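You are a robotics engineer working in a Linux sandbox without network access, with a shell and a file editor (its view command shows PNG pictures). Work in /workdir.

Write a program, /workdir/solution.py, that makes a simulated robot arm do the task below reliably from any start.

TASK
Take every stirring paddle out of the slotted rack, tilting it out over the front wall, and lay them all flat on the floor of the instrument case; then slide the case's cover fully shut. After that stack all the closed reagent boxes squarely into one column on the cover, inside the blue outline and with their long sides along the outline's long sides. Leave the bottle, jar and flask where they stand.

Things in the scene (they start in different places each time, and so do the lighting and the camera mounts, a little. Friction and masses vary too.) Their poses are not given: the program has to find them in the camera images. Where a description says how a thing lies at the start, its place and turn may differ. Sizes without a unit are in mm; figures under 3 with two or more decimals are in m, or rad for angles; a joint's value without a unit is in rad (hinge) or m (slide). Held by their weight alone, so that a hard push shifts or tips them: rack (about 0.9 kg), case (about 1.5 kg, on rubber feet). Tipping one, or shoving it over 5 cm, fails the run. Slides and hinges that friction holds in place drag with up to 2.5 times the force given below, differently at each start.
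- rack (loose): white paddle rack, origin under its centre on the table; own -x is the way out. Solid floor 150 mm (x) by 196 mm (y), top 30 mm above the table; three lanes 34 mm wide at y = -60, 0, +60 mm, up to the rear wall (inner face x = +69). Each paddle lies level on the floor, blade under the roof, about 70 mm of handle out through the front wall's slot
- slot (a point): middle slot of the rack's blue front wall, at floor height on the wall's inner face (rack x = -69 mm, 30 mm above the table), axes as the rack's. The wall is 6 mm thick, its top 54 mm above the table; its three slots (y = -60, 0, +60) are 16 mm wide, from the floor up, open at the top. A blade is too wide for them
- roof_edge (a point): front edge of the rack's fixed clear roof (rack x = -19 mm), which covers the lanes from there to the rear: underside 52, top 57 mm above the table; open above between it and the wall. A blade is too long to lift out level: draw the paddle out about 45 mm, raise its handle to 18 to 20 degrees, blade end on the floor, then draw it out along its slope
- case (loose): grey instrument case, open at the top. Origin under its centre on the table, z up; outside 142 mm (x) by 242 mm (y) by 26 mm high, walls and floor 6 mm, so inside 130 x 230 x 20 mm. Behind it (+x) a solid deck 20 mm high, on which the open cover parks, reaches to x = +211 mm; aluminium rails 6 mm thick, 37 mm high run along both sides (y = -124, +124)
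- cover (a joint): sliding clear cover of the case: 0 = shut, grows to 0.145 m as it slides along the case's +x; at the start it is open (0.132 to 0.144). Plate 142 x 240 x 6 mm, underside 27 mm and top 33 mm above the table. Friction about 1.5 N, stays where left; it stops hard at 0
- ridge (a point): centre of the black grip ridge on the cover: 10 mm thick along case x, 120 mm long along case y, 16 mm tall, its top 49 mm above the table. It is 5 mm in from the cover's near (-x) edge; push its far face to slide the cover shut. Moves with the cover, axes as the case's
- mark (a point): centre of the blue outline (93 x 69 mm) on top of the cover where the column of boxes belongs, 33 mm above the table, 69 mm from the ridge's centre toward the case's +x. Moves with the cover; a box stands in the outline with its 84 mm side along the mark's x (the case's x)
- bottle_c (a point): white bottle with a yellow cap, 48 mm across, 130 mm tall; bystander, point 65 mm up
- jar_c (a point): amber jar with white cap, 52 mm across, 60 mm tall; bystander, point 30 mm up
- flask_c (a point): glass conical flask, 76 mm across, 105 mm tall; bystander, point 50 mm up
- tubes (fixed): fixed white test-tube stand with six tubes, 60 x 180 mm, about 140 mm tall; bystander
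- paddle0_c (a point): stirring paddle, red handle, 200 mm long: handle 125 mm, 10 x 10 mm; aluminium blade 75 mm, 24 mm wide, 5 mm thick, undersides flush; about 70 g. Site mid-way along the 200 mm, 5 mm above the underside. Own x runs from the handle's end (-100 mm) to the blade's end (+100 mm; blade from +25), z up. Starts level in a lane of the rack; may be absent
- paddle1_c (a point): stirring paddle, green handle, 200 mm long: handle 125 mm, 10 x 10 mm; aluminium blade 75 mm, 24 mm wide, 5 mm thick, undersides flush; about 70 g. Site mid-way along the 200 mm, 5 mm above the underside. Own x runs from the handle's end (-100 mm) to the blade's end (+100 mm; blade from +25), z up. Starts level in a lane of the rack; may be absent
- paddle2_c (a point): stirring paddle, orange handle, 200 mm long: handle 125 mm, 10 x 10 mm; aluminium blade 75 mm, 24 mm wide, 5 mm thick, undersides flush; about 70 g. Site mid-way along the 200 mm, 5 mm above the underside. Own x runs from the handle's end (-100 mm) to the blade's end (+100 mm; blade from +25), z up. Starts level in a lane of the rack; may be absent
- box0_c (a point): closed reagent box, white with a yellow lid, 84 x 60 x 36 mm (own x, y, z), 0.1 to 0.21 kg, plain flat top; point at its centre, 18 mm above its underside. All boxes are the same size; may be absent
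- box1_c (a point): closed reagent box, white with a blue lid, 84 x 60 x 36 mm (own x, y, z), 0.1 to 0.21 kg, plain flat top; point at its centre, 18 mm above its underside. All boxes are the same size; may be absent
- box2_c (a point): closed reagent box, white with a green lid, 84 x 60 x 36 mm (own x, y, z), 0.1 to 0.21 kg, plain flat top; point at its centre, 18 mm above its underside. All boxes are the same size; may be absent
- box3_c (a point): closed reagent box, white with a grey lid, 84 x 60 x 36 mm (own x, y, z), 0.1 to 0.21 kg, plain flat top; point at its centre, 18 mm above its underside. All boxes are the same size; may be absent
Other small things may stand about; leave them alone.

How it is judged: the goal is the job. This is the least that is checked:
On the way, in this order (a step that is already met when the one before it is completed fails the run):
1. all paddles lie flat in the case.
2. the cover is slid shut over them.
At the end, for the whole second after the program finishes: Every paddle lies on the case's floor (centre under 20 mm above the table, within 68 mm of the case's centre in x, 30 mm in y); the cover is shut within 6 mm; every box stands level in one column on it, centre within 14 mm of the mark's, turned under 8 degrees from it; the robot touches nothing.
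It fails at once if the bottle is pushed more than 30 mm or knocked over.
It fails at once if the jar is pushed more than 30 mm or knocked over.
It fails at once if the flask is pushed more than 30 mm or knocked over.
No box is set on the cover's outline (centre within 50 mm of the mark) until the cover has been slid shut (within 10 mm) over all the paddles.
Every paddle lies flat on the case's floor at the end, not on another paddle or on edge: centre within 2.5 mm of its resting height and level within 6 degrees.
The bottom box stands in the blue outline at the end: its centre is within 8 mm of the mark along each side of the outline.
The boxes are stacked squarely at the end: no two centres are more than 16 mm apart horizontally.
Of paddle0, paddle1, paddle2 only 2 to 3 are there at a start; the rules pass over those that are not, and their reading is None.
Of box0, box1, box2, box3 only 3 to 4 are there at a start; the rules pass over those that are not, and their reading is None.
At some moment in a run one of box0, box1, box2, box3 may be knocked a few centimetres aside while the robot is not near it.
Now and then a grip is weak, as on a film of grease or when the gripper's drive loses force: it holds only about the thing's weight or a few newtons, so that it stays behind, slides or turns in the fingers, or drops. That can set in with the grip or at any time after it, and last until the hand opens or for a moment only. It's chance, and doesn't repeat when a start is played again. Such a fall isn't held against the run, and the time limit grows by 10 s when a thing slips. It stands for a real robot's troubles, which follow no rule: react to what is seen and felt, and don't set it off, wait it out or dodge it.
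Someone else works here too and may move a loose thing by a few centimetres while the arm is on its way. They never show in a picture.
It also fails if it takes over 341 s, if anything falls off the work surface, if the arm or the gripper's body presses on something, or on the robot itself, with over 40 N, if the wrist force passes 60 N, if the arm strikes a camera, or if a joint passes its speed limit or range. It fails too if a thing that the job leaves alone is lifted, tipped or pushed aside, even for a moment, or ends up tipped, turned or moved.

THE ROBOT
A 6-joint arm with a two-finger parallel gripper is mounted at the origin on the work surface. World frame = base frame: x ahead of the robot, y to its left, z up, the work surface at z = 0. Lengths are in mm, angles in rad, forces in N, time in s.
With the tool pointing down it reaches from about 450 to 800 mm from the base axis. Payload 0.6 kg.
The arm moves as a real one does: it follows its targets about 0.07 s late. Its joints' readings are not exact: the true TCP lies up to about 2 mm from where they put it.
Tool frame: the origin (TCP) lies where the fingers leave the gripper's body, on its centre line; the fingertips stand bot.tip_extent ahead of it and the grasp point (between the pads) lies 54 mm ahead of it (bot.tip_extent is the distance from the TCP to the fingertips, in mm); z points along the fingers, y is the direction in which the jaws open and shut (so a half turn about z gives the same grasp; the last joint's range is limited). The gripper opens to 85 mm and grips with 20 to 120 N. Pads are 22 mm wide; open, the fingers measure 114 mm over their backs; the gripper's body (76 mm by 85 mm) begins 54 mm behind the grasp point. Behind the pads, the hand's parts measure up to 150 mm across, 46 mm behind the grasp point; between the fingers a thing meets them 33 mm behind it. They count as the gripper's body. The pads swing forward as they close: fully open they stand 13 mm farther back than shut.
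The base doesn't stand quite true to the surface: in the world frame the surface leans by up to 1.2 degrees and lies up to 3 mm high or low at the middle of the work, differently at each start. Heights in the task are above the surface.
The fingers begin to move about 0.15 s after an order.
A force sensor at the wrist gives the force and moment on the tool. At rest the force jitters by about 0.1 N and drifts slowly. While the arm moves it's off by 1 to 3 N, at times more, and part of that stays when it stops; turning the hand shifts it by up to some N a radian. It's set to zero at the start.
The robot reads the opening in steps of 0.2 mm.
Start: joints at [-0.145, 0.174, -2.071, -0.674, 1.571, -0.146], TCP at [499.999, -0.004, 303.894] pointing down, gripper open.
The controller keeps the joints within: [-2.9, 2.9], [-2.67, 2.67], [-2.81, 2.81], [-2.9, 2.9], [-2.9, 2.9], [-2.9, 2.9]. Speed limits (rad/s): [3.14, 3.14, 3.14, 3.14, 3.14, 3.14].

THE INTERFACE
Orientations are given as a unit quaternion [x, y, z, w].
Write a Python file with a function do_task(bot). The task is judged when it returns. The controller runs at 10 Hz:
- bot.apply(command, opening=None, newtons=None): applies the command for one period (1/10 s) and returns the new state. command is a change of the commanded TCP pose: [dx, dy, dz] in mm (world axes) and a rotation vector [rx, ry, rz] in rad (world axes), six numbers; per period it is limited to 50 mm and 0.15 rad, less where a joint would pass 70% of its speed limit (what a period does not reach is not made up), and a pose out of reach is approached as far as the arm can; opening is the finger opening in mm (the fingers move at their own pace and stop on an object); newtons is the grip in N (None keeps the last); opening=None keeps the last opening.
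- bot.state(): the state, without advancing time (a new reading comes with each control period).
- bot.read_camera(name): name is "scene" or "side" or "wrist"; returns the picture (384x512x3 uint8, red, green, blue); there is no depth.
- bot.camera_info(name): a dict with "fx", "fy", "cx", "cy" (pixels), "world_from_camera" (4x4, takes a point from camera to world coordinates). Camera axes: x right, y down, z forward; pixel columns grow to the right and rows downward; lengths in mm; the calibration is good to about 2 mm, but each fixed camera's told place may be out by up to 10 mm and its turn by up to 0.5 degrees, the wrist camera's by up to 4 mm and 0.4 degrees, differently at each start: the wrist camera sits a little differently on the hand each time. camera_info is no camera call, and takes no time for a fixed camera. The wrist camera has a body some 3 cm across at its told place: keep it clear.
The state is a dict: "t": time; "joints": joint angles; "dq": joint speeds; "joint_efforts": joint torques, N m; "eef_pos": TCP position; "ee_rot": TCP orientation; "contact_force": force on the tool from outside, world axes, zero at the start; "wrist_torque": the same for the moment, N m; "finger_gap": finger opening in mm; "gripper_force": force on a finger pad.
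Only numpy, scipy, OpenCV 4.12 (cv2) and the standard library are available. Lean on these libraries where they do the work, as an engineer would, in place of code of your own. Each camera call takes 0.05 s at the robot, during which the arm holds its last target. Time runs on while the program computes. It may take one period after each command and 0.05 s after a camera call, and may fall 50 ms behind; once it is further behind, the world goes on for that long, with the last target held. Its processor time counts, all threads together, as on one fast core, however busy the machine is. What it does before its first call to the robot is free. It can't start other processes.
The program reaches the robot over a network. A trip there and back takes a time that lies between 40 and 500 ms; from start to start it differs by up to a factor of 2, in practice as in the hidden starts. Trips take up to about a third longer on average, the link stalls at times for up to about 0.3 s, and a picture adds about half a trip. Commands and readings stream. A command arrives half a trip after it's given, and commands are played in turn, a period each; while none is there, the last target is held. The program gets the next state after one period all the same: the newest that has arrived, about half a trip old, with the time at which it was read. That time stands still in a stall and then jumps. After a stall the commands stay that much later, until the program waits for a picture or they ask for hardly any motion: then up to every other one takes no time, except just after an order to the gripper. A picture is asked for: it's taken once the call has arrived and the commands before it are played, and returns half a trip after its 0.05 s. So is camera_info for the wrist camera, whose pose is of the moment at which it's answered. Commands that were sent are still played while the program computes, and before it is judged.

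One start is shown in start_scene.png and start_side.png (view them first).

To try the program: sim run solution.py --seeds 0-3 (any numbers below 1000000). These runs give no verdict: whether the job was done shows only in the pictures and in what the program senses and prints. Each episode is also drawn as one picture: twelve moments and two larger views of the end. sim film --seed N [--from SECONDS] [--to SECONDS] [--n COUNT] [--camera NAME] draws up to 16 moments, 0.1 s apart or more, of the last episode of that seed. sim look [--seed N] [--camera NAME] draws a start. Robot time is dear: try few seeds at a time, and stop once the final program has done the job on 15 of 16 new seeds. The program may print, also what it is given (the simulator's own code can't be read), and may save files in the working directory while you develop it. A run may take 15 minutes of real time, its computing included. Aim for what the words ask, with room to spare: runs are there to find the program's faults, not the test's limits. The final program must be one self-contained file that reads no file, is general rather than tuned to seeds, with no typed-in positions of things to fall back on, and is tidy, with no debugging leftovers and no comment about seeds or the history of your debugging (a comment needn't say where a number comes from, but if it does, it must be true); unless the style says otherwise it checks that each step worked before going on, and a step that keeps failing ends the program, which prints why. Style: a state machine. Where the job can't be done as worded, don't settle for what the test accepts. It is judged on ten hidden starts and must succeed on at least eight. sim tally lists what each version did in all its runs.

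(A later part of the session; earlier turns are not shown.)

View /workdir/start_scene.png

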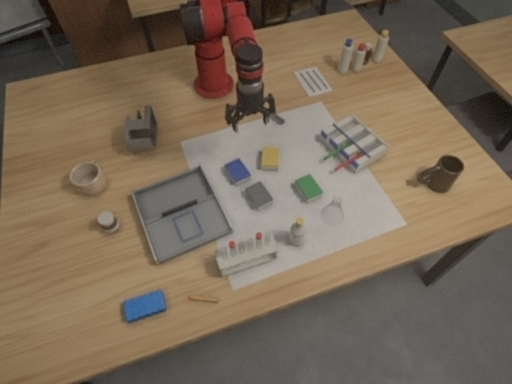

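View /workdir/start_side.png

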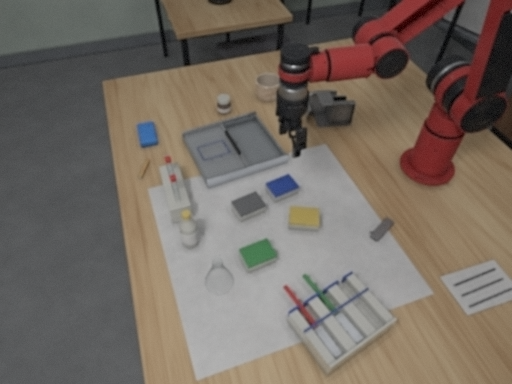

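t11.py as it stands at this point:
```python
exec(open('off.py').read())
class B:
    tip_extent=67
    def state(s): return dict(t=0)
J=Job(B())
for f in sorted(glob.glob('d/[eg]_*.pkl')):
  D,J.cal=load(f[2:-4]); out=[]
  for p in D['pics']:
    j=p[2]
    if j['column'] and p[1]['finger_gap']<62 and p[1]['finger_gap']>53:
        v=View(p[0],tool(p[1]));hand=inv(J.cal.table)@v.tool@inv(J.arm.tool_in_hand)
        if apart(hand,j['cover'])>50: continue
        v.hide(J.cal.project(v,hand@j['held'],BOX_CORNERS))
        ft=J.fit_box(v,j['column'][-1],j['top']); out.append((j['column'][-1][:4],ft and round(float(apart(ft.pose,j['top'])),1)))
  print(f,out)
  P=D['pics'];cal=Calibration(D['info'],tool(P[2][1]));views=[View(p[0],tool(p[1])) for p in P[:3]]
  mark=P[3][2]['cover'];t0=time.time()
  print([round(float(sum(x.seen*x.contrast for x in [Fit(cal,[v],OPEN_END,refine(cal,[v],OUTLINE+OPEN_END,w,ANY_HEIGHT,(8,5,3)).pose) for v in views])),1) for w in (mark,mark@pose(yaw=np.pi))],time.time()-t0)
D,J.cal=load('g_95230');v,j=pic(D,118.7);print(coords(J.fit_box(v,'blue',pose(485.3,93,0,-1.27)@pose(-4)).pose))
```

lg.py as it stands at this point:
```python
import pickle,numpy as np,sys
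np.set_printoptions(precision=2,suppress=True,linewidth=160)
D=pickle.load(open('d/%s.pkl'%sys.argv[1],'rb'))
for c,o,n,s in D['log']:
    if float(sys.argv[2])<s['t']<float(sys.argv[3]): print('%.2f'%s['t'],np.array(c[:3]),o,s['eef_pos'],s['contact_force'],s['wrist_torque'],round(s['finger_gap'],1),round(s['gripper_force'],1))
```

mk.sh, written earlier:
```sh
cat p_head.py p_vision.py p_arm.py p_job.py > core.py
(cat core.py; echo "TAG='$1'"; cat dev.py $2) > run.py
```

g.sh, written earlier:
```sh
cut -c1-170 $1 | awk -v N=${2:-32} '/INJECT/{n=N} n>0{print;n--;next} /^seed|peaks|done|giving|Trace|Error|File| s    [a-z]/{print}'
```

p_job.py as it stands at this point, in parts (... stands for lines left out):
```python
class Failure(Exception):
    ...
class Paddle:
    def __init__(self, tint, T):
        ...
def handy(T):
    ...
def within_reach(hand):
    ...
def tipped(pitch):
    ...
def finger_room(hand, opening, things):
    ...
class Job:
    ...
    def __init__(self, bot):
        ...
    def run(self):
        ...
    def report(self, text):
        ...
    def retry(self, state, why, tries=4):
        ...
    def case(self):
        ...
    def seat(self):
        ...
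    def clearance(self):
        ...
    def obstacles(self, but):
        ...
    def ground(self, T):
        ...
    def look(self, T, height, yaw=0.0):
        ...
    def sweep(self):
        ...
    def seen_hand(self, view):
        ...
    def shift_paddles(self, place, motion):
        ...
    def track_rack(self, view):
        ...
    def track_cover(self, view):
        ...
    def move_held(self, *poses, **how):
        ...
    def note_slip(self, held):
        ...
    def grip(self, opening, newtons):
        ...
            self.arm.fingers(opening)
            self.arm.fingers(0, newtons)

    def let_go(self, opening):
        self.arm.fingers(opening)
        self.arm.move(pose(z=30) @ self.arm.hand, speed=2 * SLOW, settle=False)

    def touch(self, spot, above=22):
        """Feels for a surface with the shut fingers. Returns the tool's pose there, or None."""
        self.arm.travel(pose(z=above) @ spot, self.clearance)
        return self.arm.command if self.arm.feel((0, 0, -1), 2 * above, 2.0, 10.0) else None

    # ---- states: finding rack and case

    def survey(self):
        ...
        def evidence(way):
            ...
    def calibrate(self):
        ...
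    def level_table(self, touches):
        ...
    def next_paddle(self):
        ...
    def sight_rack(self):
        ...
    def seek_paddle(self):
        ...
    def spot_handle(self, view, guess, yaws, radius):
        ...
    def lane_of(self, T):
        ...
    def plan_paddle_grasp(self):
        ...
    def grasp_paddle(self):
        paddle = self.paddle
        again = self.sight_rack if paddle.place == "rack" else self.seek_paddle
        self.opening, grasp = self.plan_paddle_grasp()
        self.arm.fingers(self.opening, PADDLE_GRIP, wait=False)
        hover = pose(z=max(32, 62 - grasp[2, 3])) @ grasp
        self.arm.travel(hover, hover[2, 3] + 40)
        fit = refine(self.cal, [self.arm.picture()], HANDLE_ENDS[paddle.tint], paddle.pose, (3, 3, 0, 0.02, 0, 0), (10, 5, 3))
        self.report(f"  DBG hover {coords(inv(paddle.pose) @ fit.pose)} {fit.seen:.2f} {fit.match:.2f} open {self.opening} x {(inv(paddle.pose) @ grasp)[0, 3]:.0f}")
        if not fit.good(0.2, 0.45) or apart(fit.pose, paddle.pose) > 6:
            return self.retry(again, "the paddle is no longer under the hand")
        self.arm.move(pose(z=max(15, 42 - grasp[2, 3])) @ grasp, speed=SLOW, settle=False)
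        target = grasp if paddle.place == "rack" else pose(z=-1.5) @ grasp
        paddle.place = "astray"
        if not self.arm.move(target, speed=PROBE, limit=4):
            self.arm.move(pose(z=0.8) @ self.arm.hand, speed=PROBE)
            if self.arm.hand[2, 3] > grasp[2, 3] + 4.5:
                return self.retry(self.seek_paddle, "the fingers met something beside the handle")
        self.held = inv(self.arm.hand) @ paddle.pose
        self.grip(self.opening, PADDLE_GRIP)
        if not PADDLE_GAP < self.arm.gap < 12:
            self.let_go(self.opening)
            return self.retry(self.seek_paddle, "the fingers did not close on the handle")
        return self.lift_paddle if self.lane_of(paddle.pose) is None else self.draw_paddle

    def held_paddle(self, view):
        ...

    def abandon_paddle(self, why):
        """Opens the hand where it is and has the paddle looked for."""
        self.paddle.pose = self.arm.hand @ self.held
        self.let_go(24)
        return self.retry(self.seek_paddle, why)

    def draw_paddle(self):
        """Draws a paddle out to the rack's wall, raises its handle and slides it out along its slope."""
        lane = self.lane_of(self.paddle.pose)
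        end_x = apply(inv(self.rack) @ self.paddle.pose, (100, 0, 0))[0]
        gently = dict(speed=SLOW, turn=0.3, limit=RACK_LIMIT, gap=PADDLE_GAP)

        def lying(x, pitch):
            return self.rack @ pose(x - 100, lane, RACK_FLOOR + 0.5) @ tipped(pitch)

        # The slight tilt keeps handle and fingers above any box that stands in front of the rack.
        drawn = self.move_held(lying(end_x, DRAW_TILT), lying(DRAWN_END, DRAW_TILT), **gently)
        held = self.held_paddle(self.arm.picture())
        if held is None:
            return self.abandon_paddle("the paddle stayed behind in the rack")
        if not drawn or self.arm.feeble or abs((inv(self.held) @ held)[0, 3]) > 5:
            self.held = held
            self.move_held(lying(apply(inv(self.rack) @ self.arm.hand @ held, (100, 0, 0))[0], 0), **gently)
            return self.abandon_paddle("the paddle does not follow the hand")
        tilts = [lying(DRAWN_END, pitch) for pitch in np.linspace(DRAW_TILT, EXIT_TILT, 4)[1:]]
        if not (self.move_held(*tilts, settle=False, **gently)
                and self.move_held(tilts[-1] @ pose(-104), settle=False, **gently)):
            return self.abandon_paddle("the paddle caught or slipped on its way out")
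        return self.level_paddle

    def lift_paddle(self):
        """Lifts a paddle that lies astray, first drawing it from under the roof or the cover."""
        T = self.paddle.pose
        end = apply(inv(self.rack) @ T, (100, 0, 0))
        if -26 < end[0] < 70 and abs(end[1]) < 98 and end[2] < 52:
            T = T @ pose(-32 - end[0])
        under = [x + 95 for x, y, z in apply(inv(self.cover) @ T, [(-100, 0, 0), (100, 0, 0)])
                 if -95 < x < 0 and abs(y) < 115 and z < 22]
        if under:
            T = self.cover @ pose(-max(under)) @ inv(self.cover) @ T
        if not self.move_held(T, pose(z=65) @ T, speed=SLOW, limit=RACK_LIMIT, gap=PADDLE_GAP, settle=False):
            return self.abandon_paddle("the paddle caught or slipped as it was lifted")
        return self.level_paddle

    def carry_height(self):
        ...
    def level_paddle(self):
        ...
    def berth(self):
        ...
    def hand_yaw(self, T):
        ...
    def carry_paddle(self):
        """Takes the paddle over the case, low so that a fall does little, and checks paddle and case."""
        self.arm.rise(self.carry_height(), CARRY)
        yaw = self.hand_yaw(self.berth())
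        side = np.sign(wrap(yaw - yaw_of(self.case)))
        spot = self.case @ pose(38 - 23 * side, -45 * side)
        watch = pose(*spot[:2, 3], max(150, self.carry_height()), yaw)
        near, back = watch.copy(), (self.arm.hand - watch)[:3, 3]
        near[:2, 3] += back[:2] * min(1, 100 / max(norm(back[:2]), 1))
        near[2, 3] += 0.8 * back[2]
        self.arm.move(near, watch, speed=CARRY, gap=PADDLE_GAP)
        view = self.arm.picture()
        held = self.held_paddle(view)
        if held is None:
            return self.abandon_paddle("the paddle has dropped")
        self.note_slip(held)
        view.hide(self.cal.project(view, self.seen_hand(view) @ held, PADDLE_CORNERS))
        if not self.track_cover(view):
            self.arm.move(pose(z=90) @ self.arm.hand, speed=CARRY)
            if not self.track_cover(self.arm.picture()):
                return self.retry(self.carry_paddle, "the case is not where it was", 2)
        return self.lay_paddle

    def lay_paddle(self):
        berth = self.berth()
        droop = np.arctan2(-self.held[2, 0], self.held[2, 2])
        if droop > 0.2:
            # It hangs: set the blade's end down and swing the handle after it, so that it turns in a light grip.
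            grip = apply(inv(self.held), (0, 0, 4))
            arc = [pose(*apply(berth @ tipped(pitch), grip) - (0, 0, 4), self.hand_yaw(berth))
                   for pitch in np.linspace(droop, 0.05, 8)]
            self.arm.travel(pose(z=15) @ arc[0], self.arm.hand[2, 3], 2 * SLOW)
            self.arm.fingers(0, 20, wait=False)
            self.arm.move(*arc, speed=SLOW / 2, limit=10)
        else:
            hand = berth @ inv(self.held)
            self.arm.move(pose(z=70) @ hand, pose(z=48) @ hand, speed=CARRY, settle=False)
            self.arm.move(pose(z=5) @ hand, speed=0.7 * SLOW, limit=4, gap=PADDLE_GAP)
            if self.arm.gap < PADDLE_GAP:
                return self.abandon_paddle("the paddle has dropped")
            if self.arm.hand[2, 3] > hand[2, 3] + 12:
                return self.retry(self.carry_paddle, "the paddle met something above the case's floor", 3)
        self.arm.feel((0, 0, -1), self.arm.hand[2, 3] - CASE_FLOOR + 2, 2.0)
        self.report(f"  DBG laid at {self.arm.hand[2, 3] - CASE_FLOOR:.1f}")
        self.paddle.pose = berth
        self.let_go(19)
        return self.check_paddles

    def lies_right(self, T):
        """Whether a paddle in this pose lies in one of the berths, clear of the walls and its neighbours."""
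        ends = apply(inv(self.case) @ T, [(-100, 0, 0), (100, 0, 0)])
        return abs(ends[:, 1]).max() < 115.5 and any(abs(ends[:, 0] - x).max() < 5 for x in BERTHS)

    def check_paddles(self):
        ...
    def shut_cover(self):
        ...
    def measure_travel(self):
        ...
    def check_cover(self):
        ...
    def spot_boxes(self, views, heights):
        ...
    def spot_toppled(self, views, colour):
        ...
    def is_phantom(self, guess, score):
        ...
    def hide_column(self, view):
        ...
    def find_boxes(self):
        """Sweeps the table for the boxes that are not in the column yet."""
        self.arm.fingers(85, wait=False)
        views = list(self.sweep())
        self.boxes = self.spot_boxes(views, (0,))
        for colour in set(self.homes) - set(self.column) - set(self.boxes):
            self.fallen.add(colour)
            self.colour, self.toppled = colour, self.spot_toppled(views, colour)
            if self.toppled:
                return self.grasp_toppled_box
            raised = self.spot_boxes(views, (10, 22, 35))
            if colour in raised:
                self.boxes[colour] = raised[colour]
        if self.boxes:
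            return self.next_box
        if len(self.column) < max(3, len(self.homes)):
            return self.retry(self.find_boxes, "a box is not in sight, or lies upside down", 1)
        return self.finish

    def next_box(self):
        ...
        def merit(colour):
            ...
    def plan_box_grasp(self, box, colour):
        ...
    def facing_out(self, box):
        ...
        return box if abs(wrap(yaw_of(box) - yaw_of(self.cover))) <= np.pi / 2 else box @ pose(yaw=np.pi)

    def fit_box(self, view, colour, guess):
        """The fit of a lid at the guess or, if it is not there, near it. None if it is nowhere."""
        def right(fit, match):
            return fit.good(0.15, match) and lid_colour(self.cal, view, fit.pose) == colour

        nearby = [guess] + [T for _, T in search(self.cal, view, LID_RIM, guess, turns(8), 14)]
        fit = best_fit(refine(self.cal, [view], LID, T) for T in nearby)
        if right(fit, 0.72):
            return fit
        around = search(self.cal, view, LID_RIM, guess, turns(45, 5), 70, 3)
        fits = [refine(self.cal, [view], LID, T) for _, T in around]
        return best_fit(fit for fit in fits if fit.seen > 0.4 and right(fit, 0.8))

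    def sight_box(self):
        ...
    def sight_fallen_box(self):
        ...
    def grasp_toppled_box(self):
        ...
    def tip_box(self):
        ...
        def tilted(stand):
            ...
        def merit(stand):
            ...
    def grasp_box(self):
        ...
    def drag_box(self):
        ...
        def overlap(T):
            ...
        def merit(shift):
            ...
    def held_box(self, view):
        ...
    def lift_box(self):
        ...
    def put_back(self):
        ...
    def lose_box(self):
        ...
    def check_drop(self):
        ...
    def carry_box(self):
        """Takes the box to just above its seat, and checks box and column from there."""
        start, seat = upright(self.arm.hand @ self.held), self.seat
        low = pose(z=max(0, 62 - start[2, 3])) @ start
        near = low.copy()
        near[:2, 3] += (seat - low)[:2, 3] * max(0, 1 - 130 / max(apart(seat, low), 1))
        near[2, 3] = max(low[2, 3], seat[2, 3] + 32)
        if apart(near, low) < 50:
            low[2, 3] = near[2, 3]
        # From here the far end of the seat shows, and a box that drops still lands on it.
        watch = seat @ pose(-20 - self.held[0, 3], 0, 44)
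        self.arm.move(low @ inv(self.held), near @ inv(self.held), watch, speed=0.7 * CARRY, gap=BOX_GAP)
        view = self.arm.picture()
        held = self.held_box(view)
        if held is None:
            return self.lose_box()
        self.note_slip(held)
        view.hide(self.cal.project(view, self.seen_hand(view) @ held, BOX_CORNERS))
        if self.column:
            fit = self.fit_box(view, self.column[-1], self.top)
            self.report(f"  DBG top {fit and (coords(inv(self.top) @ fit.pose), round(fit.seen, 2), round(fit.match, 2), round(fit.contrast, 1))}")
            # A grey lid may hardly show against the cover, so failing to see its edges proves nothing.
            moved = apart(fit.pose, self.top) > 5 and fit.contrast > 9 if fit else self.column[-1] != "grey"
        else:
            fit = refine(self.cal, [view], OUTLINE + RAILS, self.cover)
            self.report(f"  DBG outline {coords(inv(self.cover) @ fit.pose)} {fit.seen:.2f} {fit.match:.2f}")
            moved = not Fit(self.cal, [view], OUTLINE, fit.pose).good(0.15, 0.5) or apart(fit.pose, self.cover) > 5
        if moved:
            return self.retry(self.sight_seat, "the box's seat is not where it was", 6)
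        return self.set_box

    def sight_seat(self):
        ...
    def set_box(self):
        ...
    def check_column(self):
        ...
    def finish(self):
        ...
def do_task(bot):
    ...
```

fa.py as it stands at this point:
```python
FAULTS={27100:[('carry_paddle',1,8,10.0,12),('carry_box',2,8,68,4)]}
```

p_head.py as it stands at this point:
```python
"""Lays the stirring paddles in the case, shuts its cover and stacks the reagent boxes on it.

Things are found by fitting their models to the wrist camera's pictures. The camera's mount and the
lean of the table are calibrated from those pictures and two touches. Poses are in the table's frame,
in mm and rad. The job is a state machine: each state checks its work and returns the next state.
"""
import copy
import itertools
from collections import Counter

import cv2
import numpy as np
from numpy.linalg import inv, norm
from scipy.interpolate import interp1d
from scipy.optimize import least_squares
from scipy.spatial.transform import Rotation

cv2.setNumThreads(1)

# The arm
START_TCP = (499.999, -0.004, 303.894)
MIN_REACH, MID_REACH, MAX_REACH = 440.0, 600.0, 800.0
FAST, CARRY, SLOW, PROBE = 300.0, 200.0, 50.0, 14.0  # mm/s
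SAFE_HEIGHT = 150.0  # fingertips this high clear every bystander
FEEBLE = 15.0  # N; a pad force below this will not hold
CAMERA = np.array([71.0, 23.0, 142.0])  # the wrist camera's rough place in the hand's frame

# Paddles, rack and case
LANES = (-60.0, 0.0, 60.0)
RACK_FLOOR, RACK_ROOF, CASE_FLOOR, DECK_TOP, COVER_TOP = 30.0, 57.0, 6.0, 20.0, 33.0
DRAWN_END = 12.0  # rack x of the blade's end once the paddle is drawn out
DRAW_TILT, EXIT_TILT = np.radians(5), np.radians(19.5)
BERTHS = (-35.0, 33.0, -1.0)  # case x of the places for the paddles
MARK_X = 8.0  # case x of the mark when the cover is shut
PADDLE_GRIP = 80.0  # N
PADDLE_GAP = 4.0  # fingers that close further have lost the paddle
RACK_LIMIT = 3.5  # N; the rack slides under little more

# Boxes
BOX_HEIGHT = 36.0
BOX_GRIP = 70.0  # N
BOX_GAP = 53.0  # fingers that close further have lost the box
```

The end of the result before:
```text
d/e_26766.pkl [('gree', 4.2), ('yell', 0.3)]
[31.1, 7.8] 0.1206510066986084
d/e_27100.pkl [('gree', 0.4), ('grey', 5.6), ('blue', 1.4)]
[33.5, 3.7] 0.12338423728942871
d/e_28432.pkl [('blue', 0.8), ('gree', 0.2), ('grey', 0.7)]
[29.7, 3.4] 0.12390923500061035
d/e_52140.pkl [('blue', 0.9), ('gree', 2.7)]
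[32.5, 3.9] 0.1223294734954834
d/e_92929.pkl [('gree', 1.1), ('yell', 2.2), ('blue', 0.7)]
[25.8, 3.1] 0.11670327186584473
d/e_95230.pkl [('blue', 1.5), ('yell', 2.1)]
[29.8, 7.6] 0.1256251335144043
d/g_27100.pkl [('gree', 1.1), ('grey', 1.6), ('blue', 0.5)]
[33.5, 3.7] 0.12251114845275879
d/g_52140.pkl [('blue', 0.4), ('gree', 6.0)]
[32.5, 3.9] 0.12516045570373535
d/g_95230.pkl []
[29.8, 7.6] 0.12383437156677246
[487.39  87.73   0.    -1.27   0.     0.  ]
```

```bash
cd /workdir; python3 - <<'E'
j=open('p_job.py').read()
def rep(a,b,n=1):
    global j
    assert j.count(a)==n,(a,j.count(a))
    j=j.replace(a,b)
rep('''        nearby = [guess] + [T for _, T in search(self.cal, view, LID_RIM, guess, turns(8), 14)]
        fit = best_fit(refine(self.cal, [view], LID, T) for T in nearby)
''','''        fit = refine(self.cal, [view], LID, guess)
        if fit.seen > 0.5 and fit.match < 0.9:  # the long sides alone may match
            other = refine(self.cal, [view], LID, search(self.cal, view, LID_RIM, guess, turns(8), 14)[0][1])
            fit = other if other.match > fit.match + 0.1 else fit
''')
rep("moved = apart(fit.pose, self.top) > 5 and","moved = apart(fit.pose, self.top) > 8 and")
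open('p_job.py','w').write(j)
E
sh mk.sh h; python3 t11.py | grep -v '^\[[0-9.]*, '
cat > fa.py <<'E'
FAULTS={30854:[('lay_paddle',1,10,16,4),('carry_paddle',3,25,9.6,15),('set_box',3,3,68,4)],
 23731:[('level_paddle',1,3,9.5,15),('draw_paddle',2,8,16,4),('carry_box',1,24,68,4)]}
E
sh mk.sh h "fa.py inj.py"; sim run run.py --seeds 1-2 > h1.txt; sh g.sh h1.txt 24 | grep -v "DBG spot"
```

```text
d/e_26766.pkl [('gree', 1.5), ('yell', 0.3)]
d/e_27100.pkl [('gree', 0.4), ('grey', 0.5), ('blue', 1.4)]
d/e_28432.pkl [('blue', 0.8), ('gree', 0.2), ('grey', 0.7)]
d/e_52140.pkl [('blue', 0.9), ('gree', 2.7)]
d/e_92929.pkl [('gree', 1.1), ('yell', 2.3), ('blue', 0.5)]
d/e_95230.pkl [('blue', 1.5), ('yell', 2.1)]
d/g_27100.pkl [('gree', 1.1), ('grey', 1.6), ('blue', 0.5)]
d/g_52140.pkl [('blue', 0.4), ('gree', 6.0)]
d/g_95230.pkl []
[487.39  87.73   0.    -1.27   0.     0.  ]
seed 1: ran (221.97 s, 4.4 s of it while the program computed)
  peaks (forces smoothed over 0.04 s; joint_speed as a share of its limit): {'wrist_N': 23.25, 'joint_speed': 0.46}; upsets: ['box2 knocked at 44.2 s']
       INJECT at 50.3333
      52.5 s    the paddle has dropped
      52.5 s  seek_paddle
      58.4 s    DBG cover [-0.67  0.83  0.01] 0.50 0.86 14.3
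      58.4 s    DBG seek [ 481.97 -239.73    7.79    1.55    0.      0.  ] 1.00 1.00 [20, 3]
      58.4 s  grasp_paddle
      61.8 s    DBG hover [ 1.09 -0.79  0.   -0.    0.    0.  ] 0.95 1.00 open 30 x -46
      66.5 s  lift_paddle
      68.3 s  level_paddle
      69.3 s    DBG held [ 1.   -0.36  0.07  0.   -0.02  0.  ] f=80 gap=7.1
      69.3 s  carry_paddle
      70.8 s    DBG held [ 1.   -0.37  0.08  0.   -0.02  0.  ] f=80 gap=7.1
      70.8 s    DBG cover [ 0.73 -0.89 -0.01] 0.58 0.92 13.5
      70.8 s  lay_paddle
      74.8 s    DBG laid at 1.8
      75.8 s  check_paddles
      77.7 s    DBG cover [-0.74 -0.04  0.  ] 0.69 0.78 11.0
      77.7 s    DBG lies [-34.7    0.     6.     1.57   0.     0.  ] 1.00 1.00 blade 1.00 1.00
      77.7 s  next_paddle
      77.7 s  sight_rack
      80.6 s    DBG rack [ 0.34  0.01 -0.  ] 0.96 1.00 0.99 7.8
      80.6 s    DBG lane [-36.04  -0.55  -0.01] 0.92 0.85
      80.6 s  grasp_paddle
      82.2 s    DBG hover [-0.55 -0.87  0.   -0.01  0.    0.  ] 1.00 0.95 open 30 x -61
       INJECT at 96.9917
      97.5 s    DBG held [-1.   -0.68  0.09  0.   -0.02 -0.  ] f=10 gap=9.7
      97.5 s    DBG cover [ 0.58  0.18 -0.  ] 0.58 0.94 13.9
      97.5 s  lay_paddle
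     101.6 s    DBG laid at 0.2
     102.6 s  check_paddles
     104.3 s    DBG cover [-0.58  0.    0.  ] 0.70 0.80 11.2
     104.3 s    DBG lies [-34.71  -0.22   6.     1.57   0.     0.  ] 1.00 1.00 blade 1.00 1.00
     104.3 s    DBG lies [33.83 -1.45  6.    1.57  0.    0.  ] 1.00 1.00 blade 1.00 1.00
     104.3 s  next_paddle
     104.3 s  shut_cover
     107.0 s    DBG cover [-0.65 -0.37 -0.  ] 0.95 0.94 15.7
     115.4 s    DBG stop 0.4
     116.4 s  check_cover
     119.2 s    DBG cover [-1.97  0.56 -0.  ] 0.76 0.91 14.3
     119.2 s    the cover is open 0.0 mm
     119.2 s  find_boxes
     178.4 s    it has slid 5 mm and turned 2 degrees
       INJECT at 178.6417
     181.2 s    the box has dropped
     181.2 s  check_drop
     181.2 s  check_column
     183.0 s    DBG cover [0.65 0.53 0.  ] 1.00 0.83 15.4
     183.0 s    DBG column (array([-6.43, -0.99,  0.  , -0.03,  0.  ,  0.  ]), 1.0, 1.0, np.float64(15.2))
     183.0 s    the top box stands off the mark
     183.0 s  grasp_box
     183.0 s    DBG box green room 9.0 open 78 [ 0.  0. 10.  0.  0.  0.] at [ 515.74 -240.28  105.     -0.06    0.      0.  ]
     184.8 s    DBG hover [ 0.14 -0.81  0.68  0.    0.    0.  ] 0.85 0.98
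     188.8 s  lift_box
     189.9 s    DBG held box [ 0.34 -0.69 -0.73 -0.   -0.    0.  ] f=77
     189.9 s  carry_box
     191.1 s    DBG held [ 0.35 -0.62 -0.57 -0.   -0.    0.  ] f=77 gap=58.5
     191.1 s    DBG top None
     191.1 s  set_box
     194.6 s    DBG set 0.5
     195.6 s  check_column
     197.3 s    DBG cover [0.7  0.46 0.  ] 1.00 0.95 17.0
     197.3 s    DBG column (array([ 0.3 ,  0.42,  0.  , -0.01,  0.  ,  0.  ]), 1.0, 1.0, np.float64(12.4))
     197.3 s  next_box
     197.3 s  sight_box
     199.3 s  grasp_box
     199.3 s    DBG box yellow room 9.0 open 78 [ 0.    0.   10.    0.    0.08  0.  ] at [437.42   9.55   0.     0.23   0.     0.  ]
     205.6 s    the grip is feeble: gripping again
     220.4 s    the cover is open 0.0 mm
     220.4 s  done: 2 paddles in the shut case, 4 boxes stacked on it
seed 2: ran (219.58 s, 3.82 s of it while the program computed)
  peaks (forces smoothed over 0.04 s; joint_speed as a share of its limit): {'wrist_N': 21.81, 'joint_speed': 0.45}; upsets: ['case was moved 19 mm at 14.8 s', 'box3 knoc
       INJECT at 45.9083
      47.3 s    DBG held [ 0.    0.18 -0.03 -0.   -0.02  0.  ] f=13 gap=9.5
      47.3 s  carry_paddle
      50.0 s    DBG held [-0.    0.24 -0.04 -0.   -0.01  0.  ] f=80 gap=7.1
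      50.0 s    DBG cover [19.25 -7.6  -0.  ] 0.53 0.82 13.7
      50.0 s  lay_paddle
      54.1 s    DBG laid at 1.6
      55.1 s  check_paddles
      57.0 s    DBG cover [-0.92  0.92  0.01] 0.64 0.98 15.0
      57.0 s    DBG lies [-34.47   0.07   6.     1.56   0.     0.  ] 1.00 0.94 blade 1.00 1.00
      57.0 s  next_paddle
      57.0 s  sight_rack
      59.8 s    DBG rack [ 0.05 -0.17 -0.  ] 0.96 1.00 0.98 8.4
      59.8 s    DBG lane [-37.96  -0.01   0.02] 0.96 0.96
      59.8 s  grasp_paddle
      61.3 s    DBG hover [0.3  0.15 0.   0.   0.   0.  ] 0.93 0.98 open 30 x -58
      64.5 s  draw_paddle
       INJECT at 65.2
      67.5 s    the paddle stayed behind in the rack
      67.5 s  seek_paddle
      73.2 s    DBG rack [ 0.47 -0.38 -0.  ] 0.89 0.96 0.83 7.1
      73.2 s    DBG seek [471.54 272.22  29.51   1.29   0.01   0.  ] 1.00 0.95 [13, 3]
      73.2 s  grasp_paddle
      76.5 s    DBG hover [ 0.   -0.08  0.   -0.    0.   -0.  ] 0.83 1.00 open 30 x -46
      79.8 s  draw_paddle
      85.6 s  level_paddle
      87.2 s    DBG held [-0.5   0.13 -0.03  0.   -0.02 -0.  ] f=80 gap=7.4
      87.2 s  carry_paddle
      90.1 s    DBG held [ 0.    0.14 -0.03 -0.   -0.02  0.  ] f=80 gap=7.4
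      90.1 s    DBG cover [ 0.74 -0.65 -0.  ] 0.61 0.85 14.3
      90.1 s  lay_paddle
      94.0 s    DBG laid at 0.3
      95.0 s  check_paddles
      96.8 s    DBG cover [-0.7   0.64  0.  ] 0.63 0.97 14.7
      96.8 s    DBG lies [-34.44  -0.26   6.     1.56   0.     0.  ] 1.00 0.97 blade 1.00 1.00
      96.8 s    DBG lies [34.05 -1.46  6.    1.56  0.    0.  ] 1.00 1.00 blade 1.00 0.96
      96.8 s  next_paddle
      96.8 s  shut_cover
      99.4 s    DBG cover [-0.39  0.27 -0.  ] 0.95 0.95 16.6
     107.8 s    DBG stop -0.0
     111.6 s    the cover is open 0.0 mm
     128.0 s    the box slips in the fingers
       INJECT at 140.0167
     142.7 s    the box has dropped
     142.7 s  check_drop
     142.7 s  check_column
     144.2 s    DBG cover [ 0.35 -0.45  0.  ] 1.00 0.89 17.1
     144.2 s    DBG column (array([-16.44,   6.08,   0.  ,   0.18,   0.  ,   0.  ]), 1.0, 1.0, np.float64(19.3))
     144.2 s    the top box stands off the mark
     144.2 s  grasp_box
     144.2 s    DBG box yellow room 9.0 open 78 [ 0.  0. 10.  0.  0.  0.] at [ 507.7  -207.24   33.      0.04    0.      0.  ]
     146.1 s    DBG hover [-0.02  0.52  1.84 -0.01  0.    0.  ] 0.90 1.00
     150.4 s  lift_box
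     151.6 s    DBG held box [ 0.49  0.69 -0.64 -0.   -0.01  0.  ] f=78
     151.6 s  carry_box
     152.7 s    DBG held [ 0.15  0.63 -0.53 -0.   -0.   -0.  ] f=78 gap=58.5
     152.7 s    DBG outline [ 0.78  0.84  0.   -0.    0.    0.  ] 0.49 0.89
     152.7 s  set_box
     156.1 s    DBG set 0.5
     157.1 s  check_column
     158.8 s    DBG cover [ 0.03 -0.37  0.  ] 1.00 0.87 16.7
     158.8 s    DBG column (array([ 0.46,  0.23,  0.  , -0.  ,  0.  ,  0.  ]), 1.0, 0.99, np.float64(19.6))
     158.8 s  next_box
     158.8 s  sight_box
     161.0 s  grasp_box
     161.0 s    DBG box grey room 9.0 open 78 [ 0.  0. 10.  0.  0.  0.] at [458.96 142.92   0.     0.11   0.     0.  ]
     218.1 s    the cover is open 0.0 mm
     218.1 s  done: 2 paddles in the shut case, 4 boxes stacked on it
seed 1 drawn, picture: /workdir/pics/film_38_1.png
seed 2 drawn, picture: /workdir/pics/film_38_2.png
```

```bash
cd /workdir; cat > fa.py <<'E'
FAULTS={92929:[('level_paddle',1,4,9.88,14),('carry_paddle',2,14,9.9,45),('lay_paddle',3,1,9.9,14)]}
Job.shut_cover=lambda s:None
E
sh mk.sh h "fa.py inj.py"; sim run run.py --seeds 7 > h2.txt; cut -c1-150 h2.txt | awk '$1>40 || !($1>0)'
```

```text
seed 7: ran (133.98 s, 2.63 s of it while the program computed)
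  peaks (forces smoothed over 0.04 s; joint_speed as a share of its limit): {'wrist_N': 26.44, 'joint_speed': 0.48}; upsets: ['box1 knocked at 33.3 s'
  printed:
    tag h_92929
       0.0 s  survey
      45.6 s  level_paddle
       INJECT at 45.9083
      47.2 s    DBG held [-4.21  0.28  4.26  0.    0.8   0.  ] f=3 gap=9.8
      47.2 s    it has slid 6 mm and turned 46 degrees
      47.2 s  carry_paddle
      51.6 s    DBG held [-0.5  -0.38  0.05  0.   -0.01 -0.  ] f=78 gap=7.2
      51.6 s    DBG cover [0.76 0.18 0.  ] 0.69 0.93 14.0
      51.6 s  lay_paddle
      61.9 s    DBG laid at 0.5
      62.9 s  check_paddles
      65.6 s    DBG cover [-0.46  0.37  0.  ] 0.63 0.97 14.9
      65.6 s    DBG lies [-34.88  14.69   6.     1.56   0.     0.  ] 1.00 0.97 blade 1.00 1.00
      65.6 s  next_paddle
      65.6 s  sight_rack
      68.7 s    DBG rack [ 0.14 -0.05  0.  ] 0.88 1.00 1.00 8.7
      68.7 s    DBG lane [-38.71  -0.3    0.01] 0.96 0.87
      68.7 s    DBG lane [-36.    60.24  -0.01] 0.92 0.95
      68.7 s  grasp_paddle
      70.2 s    DBG hover [-0.22 -0.37  0.   -0.    0.    0.  ] 0.93 0.89 open 30 x -58
      73.4 s  draw_paddle
      79.6 s  level_paddle
      81.2 s    DBG held [ 0.03 -0.42  0.04 -0.    0.03 -0.  ] f=81 gap=6.7
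      81.2 s  carry_paddle
       INJECT at 82.6083
      84.7 s    DBG held [ 0.56  0.3  -1.38 -0.    1.15 -0.  ] f=2 gap=9.8
      84.7 s    it has slid 2 mm and turned 66 degrees
      84.7 s    DBG cover [ 0.69 -0.25 -0.  ] 0.55 0.86 14.0
      84.7 s  lay_paddle
      95.7 s    DBG laid at 4.2
      96.7 s  check_paddles
      98.4 s    DBG cover [-0.47  0.12  0.  ] 0.64 0.98 15.0
      98.4 s    DBG lies [-34.85  14.74   6.     1.56   0.     0.  ] 1.00 1.00 blade 1.00 0.90
      98.4 s    DBG lies [34.09  3.    6.    1.56  0.    0.  ] 1.00 0.96 blade 1.00 1.00
      98.4 s  next_paddle
      98.4 s  sight_rack
     101.5 s    DBG rack [-0.03 -0.07 -0.  ] 0.88 1.00 1.00 8.4
     101.5 s    DBG lane [-35.76  60.33  -0.01] 0.92 0.95
     101.5 s  grasp_paddle
     103.2 s    DBG hover [-0.3  -0.64  0.   -0.    0.    0.  ] 1.00 0.90 open 30 x -61
     106.4 s  draw_paddle
     115.6 s  level_paddle
     117.2 s    DBG held [-1.   -0.57  0.09 -0.    0.01  0.  ] f=80 gap=7.1
     117.2 s  carry_paddle
     120.7 s    DBG held [-1.   -0.61  0.08 -0.   -0.02 -0.  ] f=80 gap=7.1
     120.7 s    DBG cover [ 0.49 -0.15 -0.  ] 0.56 0.86 13.9
     120.7 s  lay_paddle
       INJECT at 120.7917
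     123.2 s    the paddle met something above the case's floor
     123.2 s  carry_paddle
     125.4 s    DBG held [-2.96 -0.38  0.56  0.    0.17  0.  ] f=81 gap=6.9
     125.4 s    it has slid 3 mm and turned 10 degrees
     125.4 s    DBG cover [-0.   -0.02 -0.  ] 0.56 0.87 14.2
     125.4 s  lay_paddle
     129.3 s    DBG laid at 3.2
     130.4 s  check_paddles
     132.5 s    DBG cover [-0.48  0.3   0.  ] 0.64 0.98 14.8
     132.5 s    DBG lies [-34.95  15.3    6.     1.56   0.     0.  ] 1.00 1.00 blade 1.00 1.00
     132.5 s    DBG lies [34.06  3.26  6.    1.56  0.    0.  ] 1.00 0.94 blade 1.00 1.00
     132.5 s    DBG lies [-0.91  0.94  6.    1.56  0.    0.  ] 1.00 0.99 blade 1.00 1.00
     132.5 s  next_paddle
     132.5 s  <lambda>
seed 7 drawn, picture: /workdir/pics/film_39_7.png
```

```bash
cd /workdir; sim film --seed 7 --from 50 --to 62 --n 12 --camera side; python3 lg.py h_92929 54 62 | awk 'NR%3==0' | cut -c1-120; python3 lg.py h_92929 120.7 123.4 | cut -c1-120
```

View /workdir/pics/film_39_7.png

```text
picture: /workdir/pics/part_3_7.png
54.21 [ 0.06 -0.36 -2.31] None [ 404.74 -280.58  188.15] [-0.48 -0.89  3.84] [0.13 0.09 0.02] 7.2 78.1
54.51 [ 0.18 -1.7  -1.79] None [ 405.4  -282.08  181.97] [-0.86 -1.94  8.27] [0.42 0.14 0.02] 7.2 77.8
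54.80 [ 0.18 -1.68 -1.81] None [ 405.79 -286.68  176.36] [-0.12 -2.05  6.08] [0.43 0.14 0.03] 7.2 78.6
55.12 [ 0.17 -1.5  -1.96] None [ 406.17 -290.31  171.64] [-0.33 -0.83  6.58] [0.69 0.15 0.03] 7.2 79.0
55.39 [ 0.17 -1.5  -1.96] None [ 406.65 -294.42  166.17] [-0.82 -0.56  7.88] [0.91 0.2  0.05] 7.2 79.4
55.71 [ 0.15 -1.29 -2.1 ] None [ 407.29 -298.88  159.74] [-0.12 -0.21  6.28] [ 0.92  0.02 -0.05] 7.2 79.9
56.02 [ 0.15 -1.28 -2.11] None [ 407.64 -302.87  153.02] [ 0.44 -0.2   5.38] [ 0.74 -0.07 -0.08] 7.2 81.1
56.30 [ 0.13 -1.09 -2.21] None [ 408.13 -306.25  146.93] [0.05 0.29 6.16] [ 1.04 -0.01 -0.06] 7.2 81.6
56.62 [ 0.13 -1.05 -2.24] None [ 408.39 -309.92  139.78] [0.33 0.1  4.32] [ 0.85 -0.09 -0.12] 7.2 82.6
56.92 [ 0.11 -0.9  -2.29] None [ 408.84 -313.15  133.18] [0.16 0.32 5.74] [ 1.06 -0.03 -0.08] 7.2 83.0
57.20 [ 0.1  -0.81 -2.34] None [ 409.   -316.17  126.83] [-0.45  0.06  6.05] [0.97 0.21 0.12] 7.2 83.6
57.51 [ 0.09 -0.73 -2.36] None [ 409.18 -319.25  119.81] [ 0.06 -1.1   5.04] [ 0.6  -0.09 -0.12] 7.2 84.2
57.82 [ 0.08 -0.55 -2.41] None [ 409.58 -321.68  112.72] [ 0.34 -0.85  6.33] [ 0.82 -0.03 -0.11] 7.2 84.5
58.11 [ 0.07 -0.52 -2.41] None [ 409.62 -323.86  105.89] [-0.74 -2.56  6.17] [0.43 0.21 0.12] 7.2 85.0
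58.42 [ 0.05 -0.29 -2.45] None [ 410.07 -325.85   98.73] [ 0.37 -3.67  5.49] [ 0.24 -0.05 -0.09] 7.2 85.3
58.71 [ 0.05 -0.29 -2.45] None [ 410.3  -327.23   91.88] [ 0.32 -4.18  6.29] [ 0.28 -0.04 -0.09] 7.2 85.5
59.01 [0. 0. 0.] None [ 410.19 -328.56   84.85] [-0.18 -5.18  5.83] [-0.04  0.12  0.09] 7.2 85.7
59.31 [0. 0. 0.] None [ 410.38 -328.84   83.42] [ 0.49 -5.65  5.17] [-0.19 -0.11 -0.11] 7.2 85.6
59.61 [0. 0. 0.] None [ 410.38 -328.84   83.42] [ 0.74 -5.43  5.29] [-0.2  -0.12 -0.11] 7.2 85.6
59.92 [0. 0. 0.] None [ 410.39 -328.83   83.43] [ 0.76 -5.55  5.28] [-0.21 -0.1  -0.12] 7.2 85.6
60.22 [0. 0. 0.] None [ 410.39 -328.83   83.43] [ 0.83 -5.56  5.18] [-0.21 -0.11 -0.11] 7.2 85.6
60.52 [ 0.01  0.01 -0.79] None [ 410.44 -328.88   82.54] [ 0.55 -5.63  5.33] [-0.12 -0.08 -0.1 ] 7.2 85.6
60.79 [ 0.01  0.01 -0.79] None [ 410.53 -328.92   81.32] [ 0.41 -5.55  6.09] [-0.01 -0.03 -0.07] 7.2 85.8
61.10 [ 0.01  0.01 -0.79] None [ 410.43 -329.33   79.21] [ 0.71 -7.16  4.33] [-0.63 -0.16 -0.13] 7.2 85.6
61.40 [ 0.01  0.01 -0.79] None [ 410.56 -329.4    77.  ] [ 0.76 -6.79  5.72] [-0.32 -0.09 -0.1 ] 7.2 85.8
61.71 [ 0.01  0.01 -0.79] None [ 410.32 -329.62   74.53] [-0.17 -7.61  5.22] [-0.51  0.07  0.08] 7.2 85.8
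120.89 [-0.18 -0.23 -1.02] 9.9 [ 457.33 -317.47  218.05] [-0.51 -0.28 -1.46] [-0.06  0.03  0.01] 7.1 79.6
120.98 [-0.78 -0.96 -4.32] None [ 457.37 -317.53  217.95] [-0.24 -0.16 -1.08] [-0.05  0.03  0.  ] 7.1 79.6
121.08 [-1.71 -2.1  -9.45] None [ 457.67 -318.63  216.69] [ 0.03 -0.46 -0.13] [-0.06 -0.   -0.  ] 9.8 4.3
121.18 [ -2.61  -3.22 -14.59] None [ 456.66 -320.26  210.37] [-0.16  0.5   0.  ] [-0.03 -0.01 -0.  ] 9.8 2.5
121.28 [ -2.97  -3.65 -17.95] None [ 454.25 -322.7   197.89] [-0.83  0.32 -0.77] [-0.01 -0.01 -0.  ] 9.8 2.5
121.39 [ -2.49  -3.05 -18.05] None [ 451.4  -325.78  182.44] [0.46 0.09 0.17] [0.1  0.   0.01] 9.8 2.5
121.47 [ -1.55  -1.87 -14.82] None [ 449.45 -329.43  168.58] [-0.11 -0.59 -0.2 ] [-0.03  0.02  0.  ] 9.8 2.4
121.58 [-0.66 -0.78 -9.68] None [ 446.04 -331.66  147.91] [-0.67 -0.35 -1.6 ] [-0.    0.05  0.01] 9.8 2.4
121.68 [-0.13 -0.14 -4.46] None [ 444.62 -333.26  134.12] [-0.45  0.3  -1.34] [-0.01  0.05  0.  ] 9.8 2.4
121.79 [ 0.01  0.02 -1.06] None [ 443.99 -333.71  125.3 ] [-0.73  0.53 -1.78] [-0.    0.07  0.  ] 9.8 2.4
121.87 [ 0.01  0.01 -0.83] None [ 444.27 -333.84  123.23] [-0.25 -0.24 -0.91] [-0.02  0.03  0.01] 9.8 2.4
121.98 [ 0.02  0.04 -2.48] None [ 444.56 -334.11  123.13] [-0.44  0.01 -0.67] [0.02 0.04 0.01] 9.8 2.4
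122.09 [ 0.03  0.05 -3.31] None [ 444.67 -334.28  122.23] [-0.18 -0.22 -0.33] [-0.01  0.04  0.01] 9.8 2.4
122.19 [ 0.03  0.05 -3.31] None [ 444.48 -334.06  119.04] [-0.41 -0.2  -0.62] [-0.01  0.02  0.  ] 9.8 2.4
122.29 [ 0.03  0.05 -3.31] 0 [ 444.19 -333.81  115.14] [-0.36 -0.38 -0.55] [0.   0.03 0.01] 9.8 2.4
122.38 [ 0.03  0.05 -3.31] None [ 444.05 -333.66  112.15] [-0.2   0.05 -0.85] [-0.    0.03  0.  ] 9.8 2.4
122.48 [ 0.03  0.05 -3.31] None [ 443.97 -333.32  108.38] [-0.34 -0.43 -0.21] [0.08 0.04 0.  ] 6.9 82.7
122.58 [ 0.03  0.05 -3.31] None [ 444.21 -333.42  105.44] [-0.72 -0.62  1.56] [0.23 0.13 0.04] 6.9 81.0
122.68 [ 0.03  0.05 -3.31] None [ 444.53 -333.58  102.52] [-0.55 -1.26  2.92] [0.37 0.16 0.07] 6.9 81.2
122.78 [ 0.07 -0.42  6.13] None [ 444.78 -333.68   99.48] [-0.78 -1.32  4.31] [0.52 0.16 0.06] 6.9 81.3
122.88 [0. 0. 0.] None [ 444.31 -333.09   97.36] [-0.78 -0.88  3.4 ] [ 0.63  0.08 -0.04] 6.9 81.4
122.97 [0. 0. 0.] None [ 445.32 -333.35  102.31] [-0.73  0.81  3.32] [0.66 0.16 0.06] 6.9 81.2
123.08 [0. 0. 0.] None [ 445.12 -333.8   102.94] [-0.22 -0.87  2.22] [ 0.36  0.02 -0.04] 6.9 81.1
123.19 [0. 0. 0.] None [ 445.08 -333.65  102.91] [-0.12 -0.75  2.31] [ 0.35 -0.01 -0.04] 6.9 81.2
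123.28 [-0.01 -0.02  1.03] None [ 445.04 -333.63  102.91] [-0.15 -0.82  2.57] [ 0.35 -0.01 -0.04] 6.9 81.2
123.39 [-0.04 -0.07  4.38] None [ 444.73 -333.39  102.68] [-0.07 -0.52  2.32] [ 0.37 -0.02 -0.06] 6.9 81.2
```

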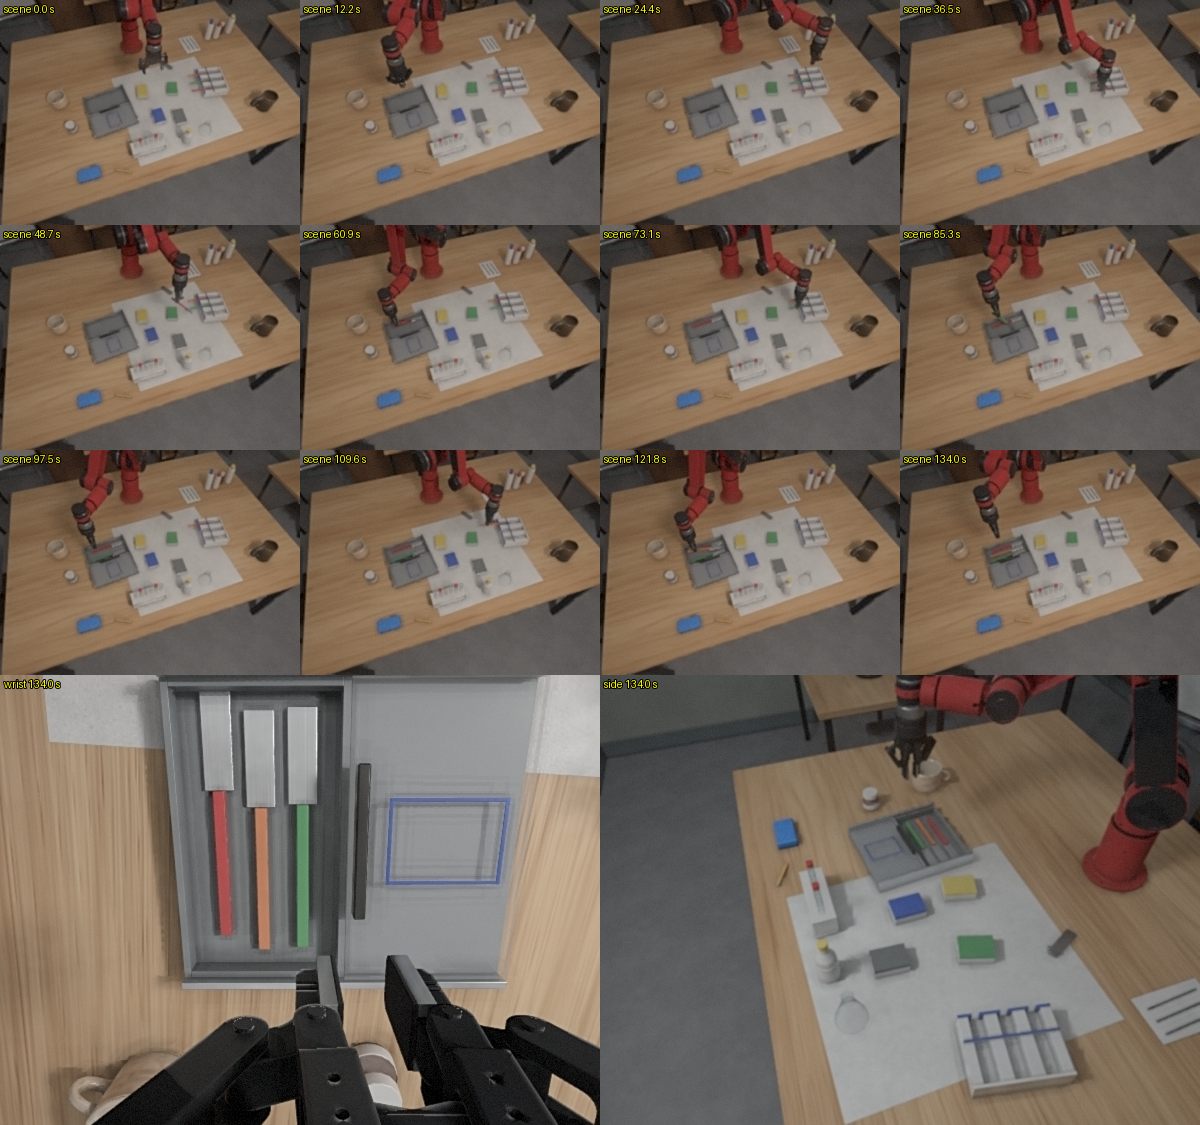

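```bash
cd /workdir; python3 - <<'E'
j=open('p_job.py').read()
def rep(a,b,n=1):
    global j
    assert j.count(a)==n,(a,j.count(a))
    j=j.replace(a,b)
rep("apply(berth @ tipped(pitch), grip)","apply(berth @ pose(-5) @ tipped(pitch), grip)")
rep("self.arm.fingers(0, 20, wait=False)","self.arm.fingers(PADDLE_LOOSE, wait=False)")
rep("< 115.5 and","< 116.5 and")
rep('''    def touch(self, spot, above=22):
        """Feels for a surface with the shut fingers. Returns the tool's pose there, or None."""''','''    def touch(self, spot, above=22):
        """Feels for a surface with the shut fingers, from above the spot. Returns the tool's pose there, or None."""''')
open('p_job.py','w').write(j)
h=open('p_head.py').read()
h=h.replace("PADDLE_GAP = 4.0","PADDLE_LOOSE = 9.3  # at this opening the paddle can turn between the pads\nPADDLE_GAP = 4.0")
open('p_head.py','w').write(h)
E
cat > fin.sh <<'E'
sh mk.sh x; grep -v '"  DBG' core.py | python3 -c "
import sys,re
s=sys.stdin.read(); s=re.sub(r'\n{4,}','\n\n\n',s); open('solution.py','w').write(s)"
python3 -c "import solution"; awk 'length>120{print FILENAME":"FNR": "length": "$0}' solution.py; wc -l solution.py
E
sh fin.sh; python3 -m pyflakes solution.py 2>&1 | head; grep -n -i -E "seed|debug|DBG" solution.py
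```

```text
solution.py:1025: 126:         fit = refine(self.cal, [self.arm.picture()], HANDLE_ENDS[paddle.tint], paddle.pose, (3, 3, 0, 0.02, 0, 0), (10, 5, 3))
solution.py:1367: 127:         views = [self.look(pose(*guess[:2, 3]) @ pose(25, y), max(guess[2, 3] + 310, self.clearance + 145)) for y in (-50, 50)]
solution.py:1472: 125:         tips = [handy(upright(box @ pose(0, y, BOX_HEIGHT)) @ pose(yaw=yaw)) for y in (0, -15, 15) for yaw in (0, np.pi / 2)]
1630 solution.py
```

```bash
cd /workdir; python3 - <<'E'
j=open('p_job.py').read()
def rep(a,b,n=1):
    global j
    assert j.count(a)==n,(a,j.count(a))
    j=j.replace(a,b)
rep('''        fit = refine(self.cal, [self.arm.picture()], HANDLE_ENDS[paddle.tint], paddle.pose, (3, 3, 0, 0.02, 0, 0), (10, 5, 3))
''','''        view = self.arm.picture()
        fit = refine(self.cal, [view], HANDLE_ENDS[paddle.tint], paddle.pose, (3, 3, 0, 0.02, 0, 0), (10, 5, 3))
''')
rep('''        views = [self.look(pose(*guess[:2, 3]) @ pose(25, y), max(guess[2, 3] + 310, self.clearance + 145)) for y in (-50, 50)]
''','''        height = max(guess[2, 3] + 310, self.clearance + 145)
        views = [self.look(pose(*guess[:2, 3]) @ pose(25, y), height) for y in (-50, 50)]
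''')
rep('''        tips = [handy(upright(box @ pose(0, y, BOX_HEIGHT)) @ pose(yaw=yaw)) for y in (0, -15, 15) for yaw in (0, np.pi / 2)]
''','''        tips = [handy(upright(box @ pose(0, y, BOX_HEIGHT)) @ pose(yaw=yaw))
                for y in (0, -15, 15) for yaw in (0, np.pi / 2)]
''')
rep('"a box is not in sight, or lies upside down"','"a box is not in sight"')
open('p_job.py','w').write(j)
E
sh fin.sh; python3 - <<'E'
import ast,re
s=open('/workdir/solution.py').read();t=ast.parse(s)
for n in ast.walk(t):
    if isinstance(n,ast.FunctionDef):
        st={x.id for x in ast.walk(n) if isinstance(x,ast.Name) and isinstance(x.ctx,ast.Store)}|{a.arg for a in n.args.args}
        ld={x.id for x in ast.walk(n) if isinstance(x,ast.Name) and isinstance(x.ctx,ast.Load)}
        u=st-ld-{'_','self'}
        if u: print(n.name,u)
        if len(re.findall(r'\b'+n.name+r'\b',s))<2: print('unused',n.name)
for w in set(re.findall(r'\b[A-Z_]{3,}\b',s)):
    if len(re.findall(r'\b'+w+r'\b',s))<2: print('const',w)
E
sim run solution.py --seeds 100-103 > s1.txt; sh g.sh s1.txt
```

```text
1633 solution.py
unused do_task
outline {'eye'}
const INTER_AREA
const TM_CCOEFF_NORMED
const BORDER_REPLICATE
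const MORPH_CLOSE
const WARP_INVERSE_MAP
seed 100: ran (228.14 s, 3.99 s of it while the program computed)
  peaks (forces smoothed over 0.04 s; joint_speed as a share of its limit): {'wrist_N': 16.49, 'joint_speed': 0.46}; upsets: ['box3 knocked at 8.7 s']
      68.7 s    the paddle does not follow the hand
      90.9 s    it has slid 0 mm and turned 6 degrees
     139.4 s    the cover is open 0.0 mm
     211.7 s    the grip is feeble: gripping again
     226.8 s    the cover is open 0.0 mm
     226.8 s  done: 3 paddles in the shut case, 4 boxes stacked on it
seed 101: ran (173.26 s, 3.38 s of it while the program computed)
  peaks (forces smoothed over 0.04 s; joint_speed as a share of its limit): {'wrist_N': 25.97, 'joint_speed': 0.5}; upsets: ['box1 knocked at 32.5 s']
     100.0 s    the cover is open 0.0 mm
     171.9 s    the cover is open 0.0 mm
     171.9 s  done: 2 paddles in the shut case, 3 boxes stacked on it
seed 102: ran (218.07 s, 3.02 s of it while the program computed)
  peaks (forces smoothed over 0.04 s; joint_speed as a share of its limit): {'wrist_N': 22.72, 'joint_speed': 0.49}; upsets: ['box2 knocked at 11.6 s', 'case was moved 26
     128.3 s    the cover is open 0.0 mm
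     187.6 s    it has slid 6 mm and turned -1 degrees
     216.7 s    the cover is open 0.0 mm
     216.7 s  done: 3 paddles in the shut case, 4 boxes stacked on it
seed 103: ran (214.61 s, 3.97 s of it while the program computed)
  peaks (forces smoothed over 0.04 s; joint_speed as a share of its limit): {'wrist_N': 26.27, 'joint_speed': 0.48}; upsets: ['case was moved 18 mm at 9.8 s', 'box2 knock
     126.2 s    the cover is open 0.0 mm
     213.3 s    the cover is open 0.0 mm
     213.3 s  done: 3 paddles in the shut case, 4 boxes stacked on it
seed 100 drawn, picture: /workdir/pics/film_43_100.png
seed 101 drawn, picture: /workdir/pics/film_43_101.png
seed 102 drawn, picture: /workdir/pics/film_43_102.png
seed 103 drawn, picture: /workdir/pics/film_43_103.png
```

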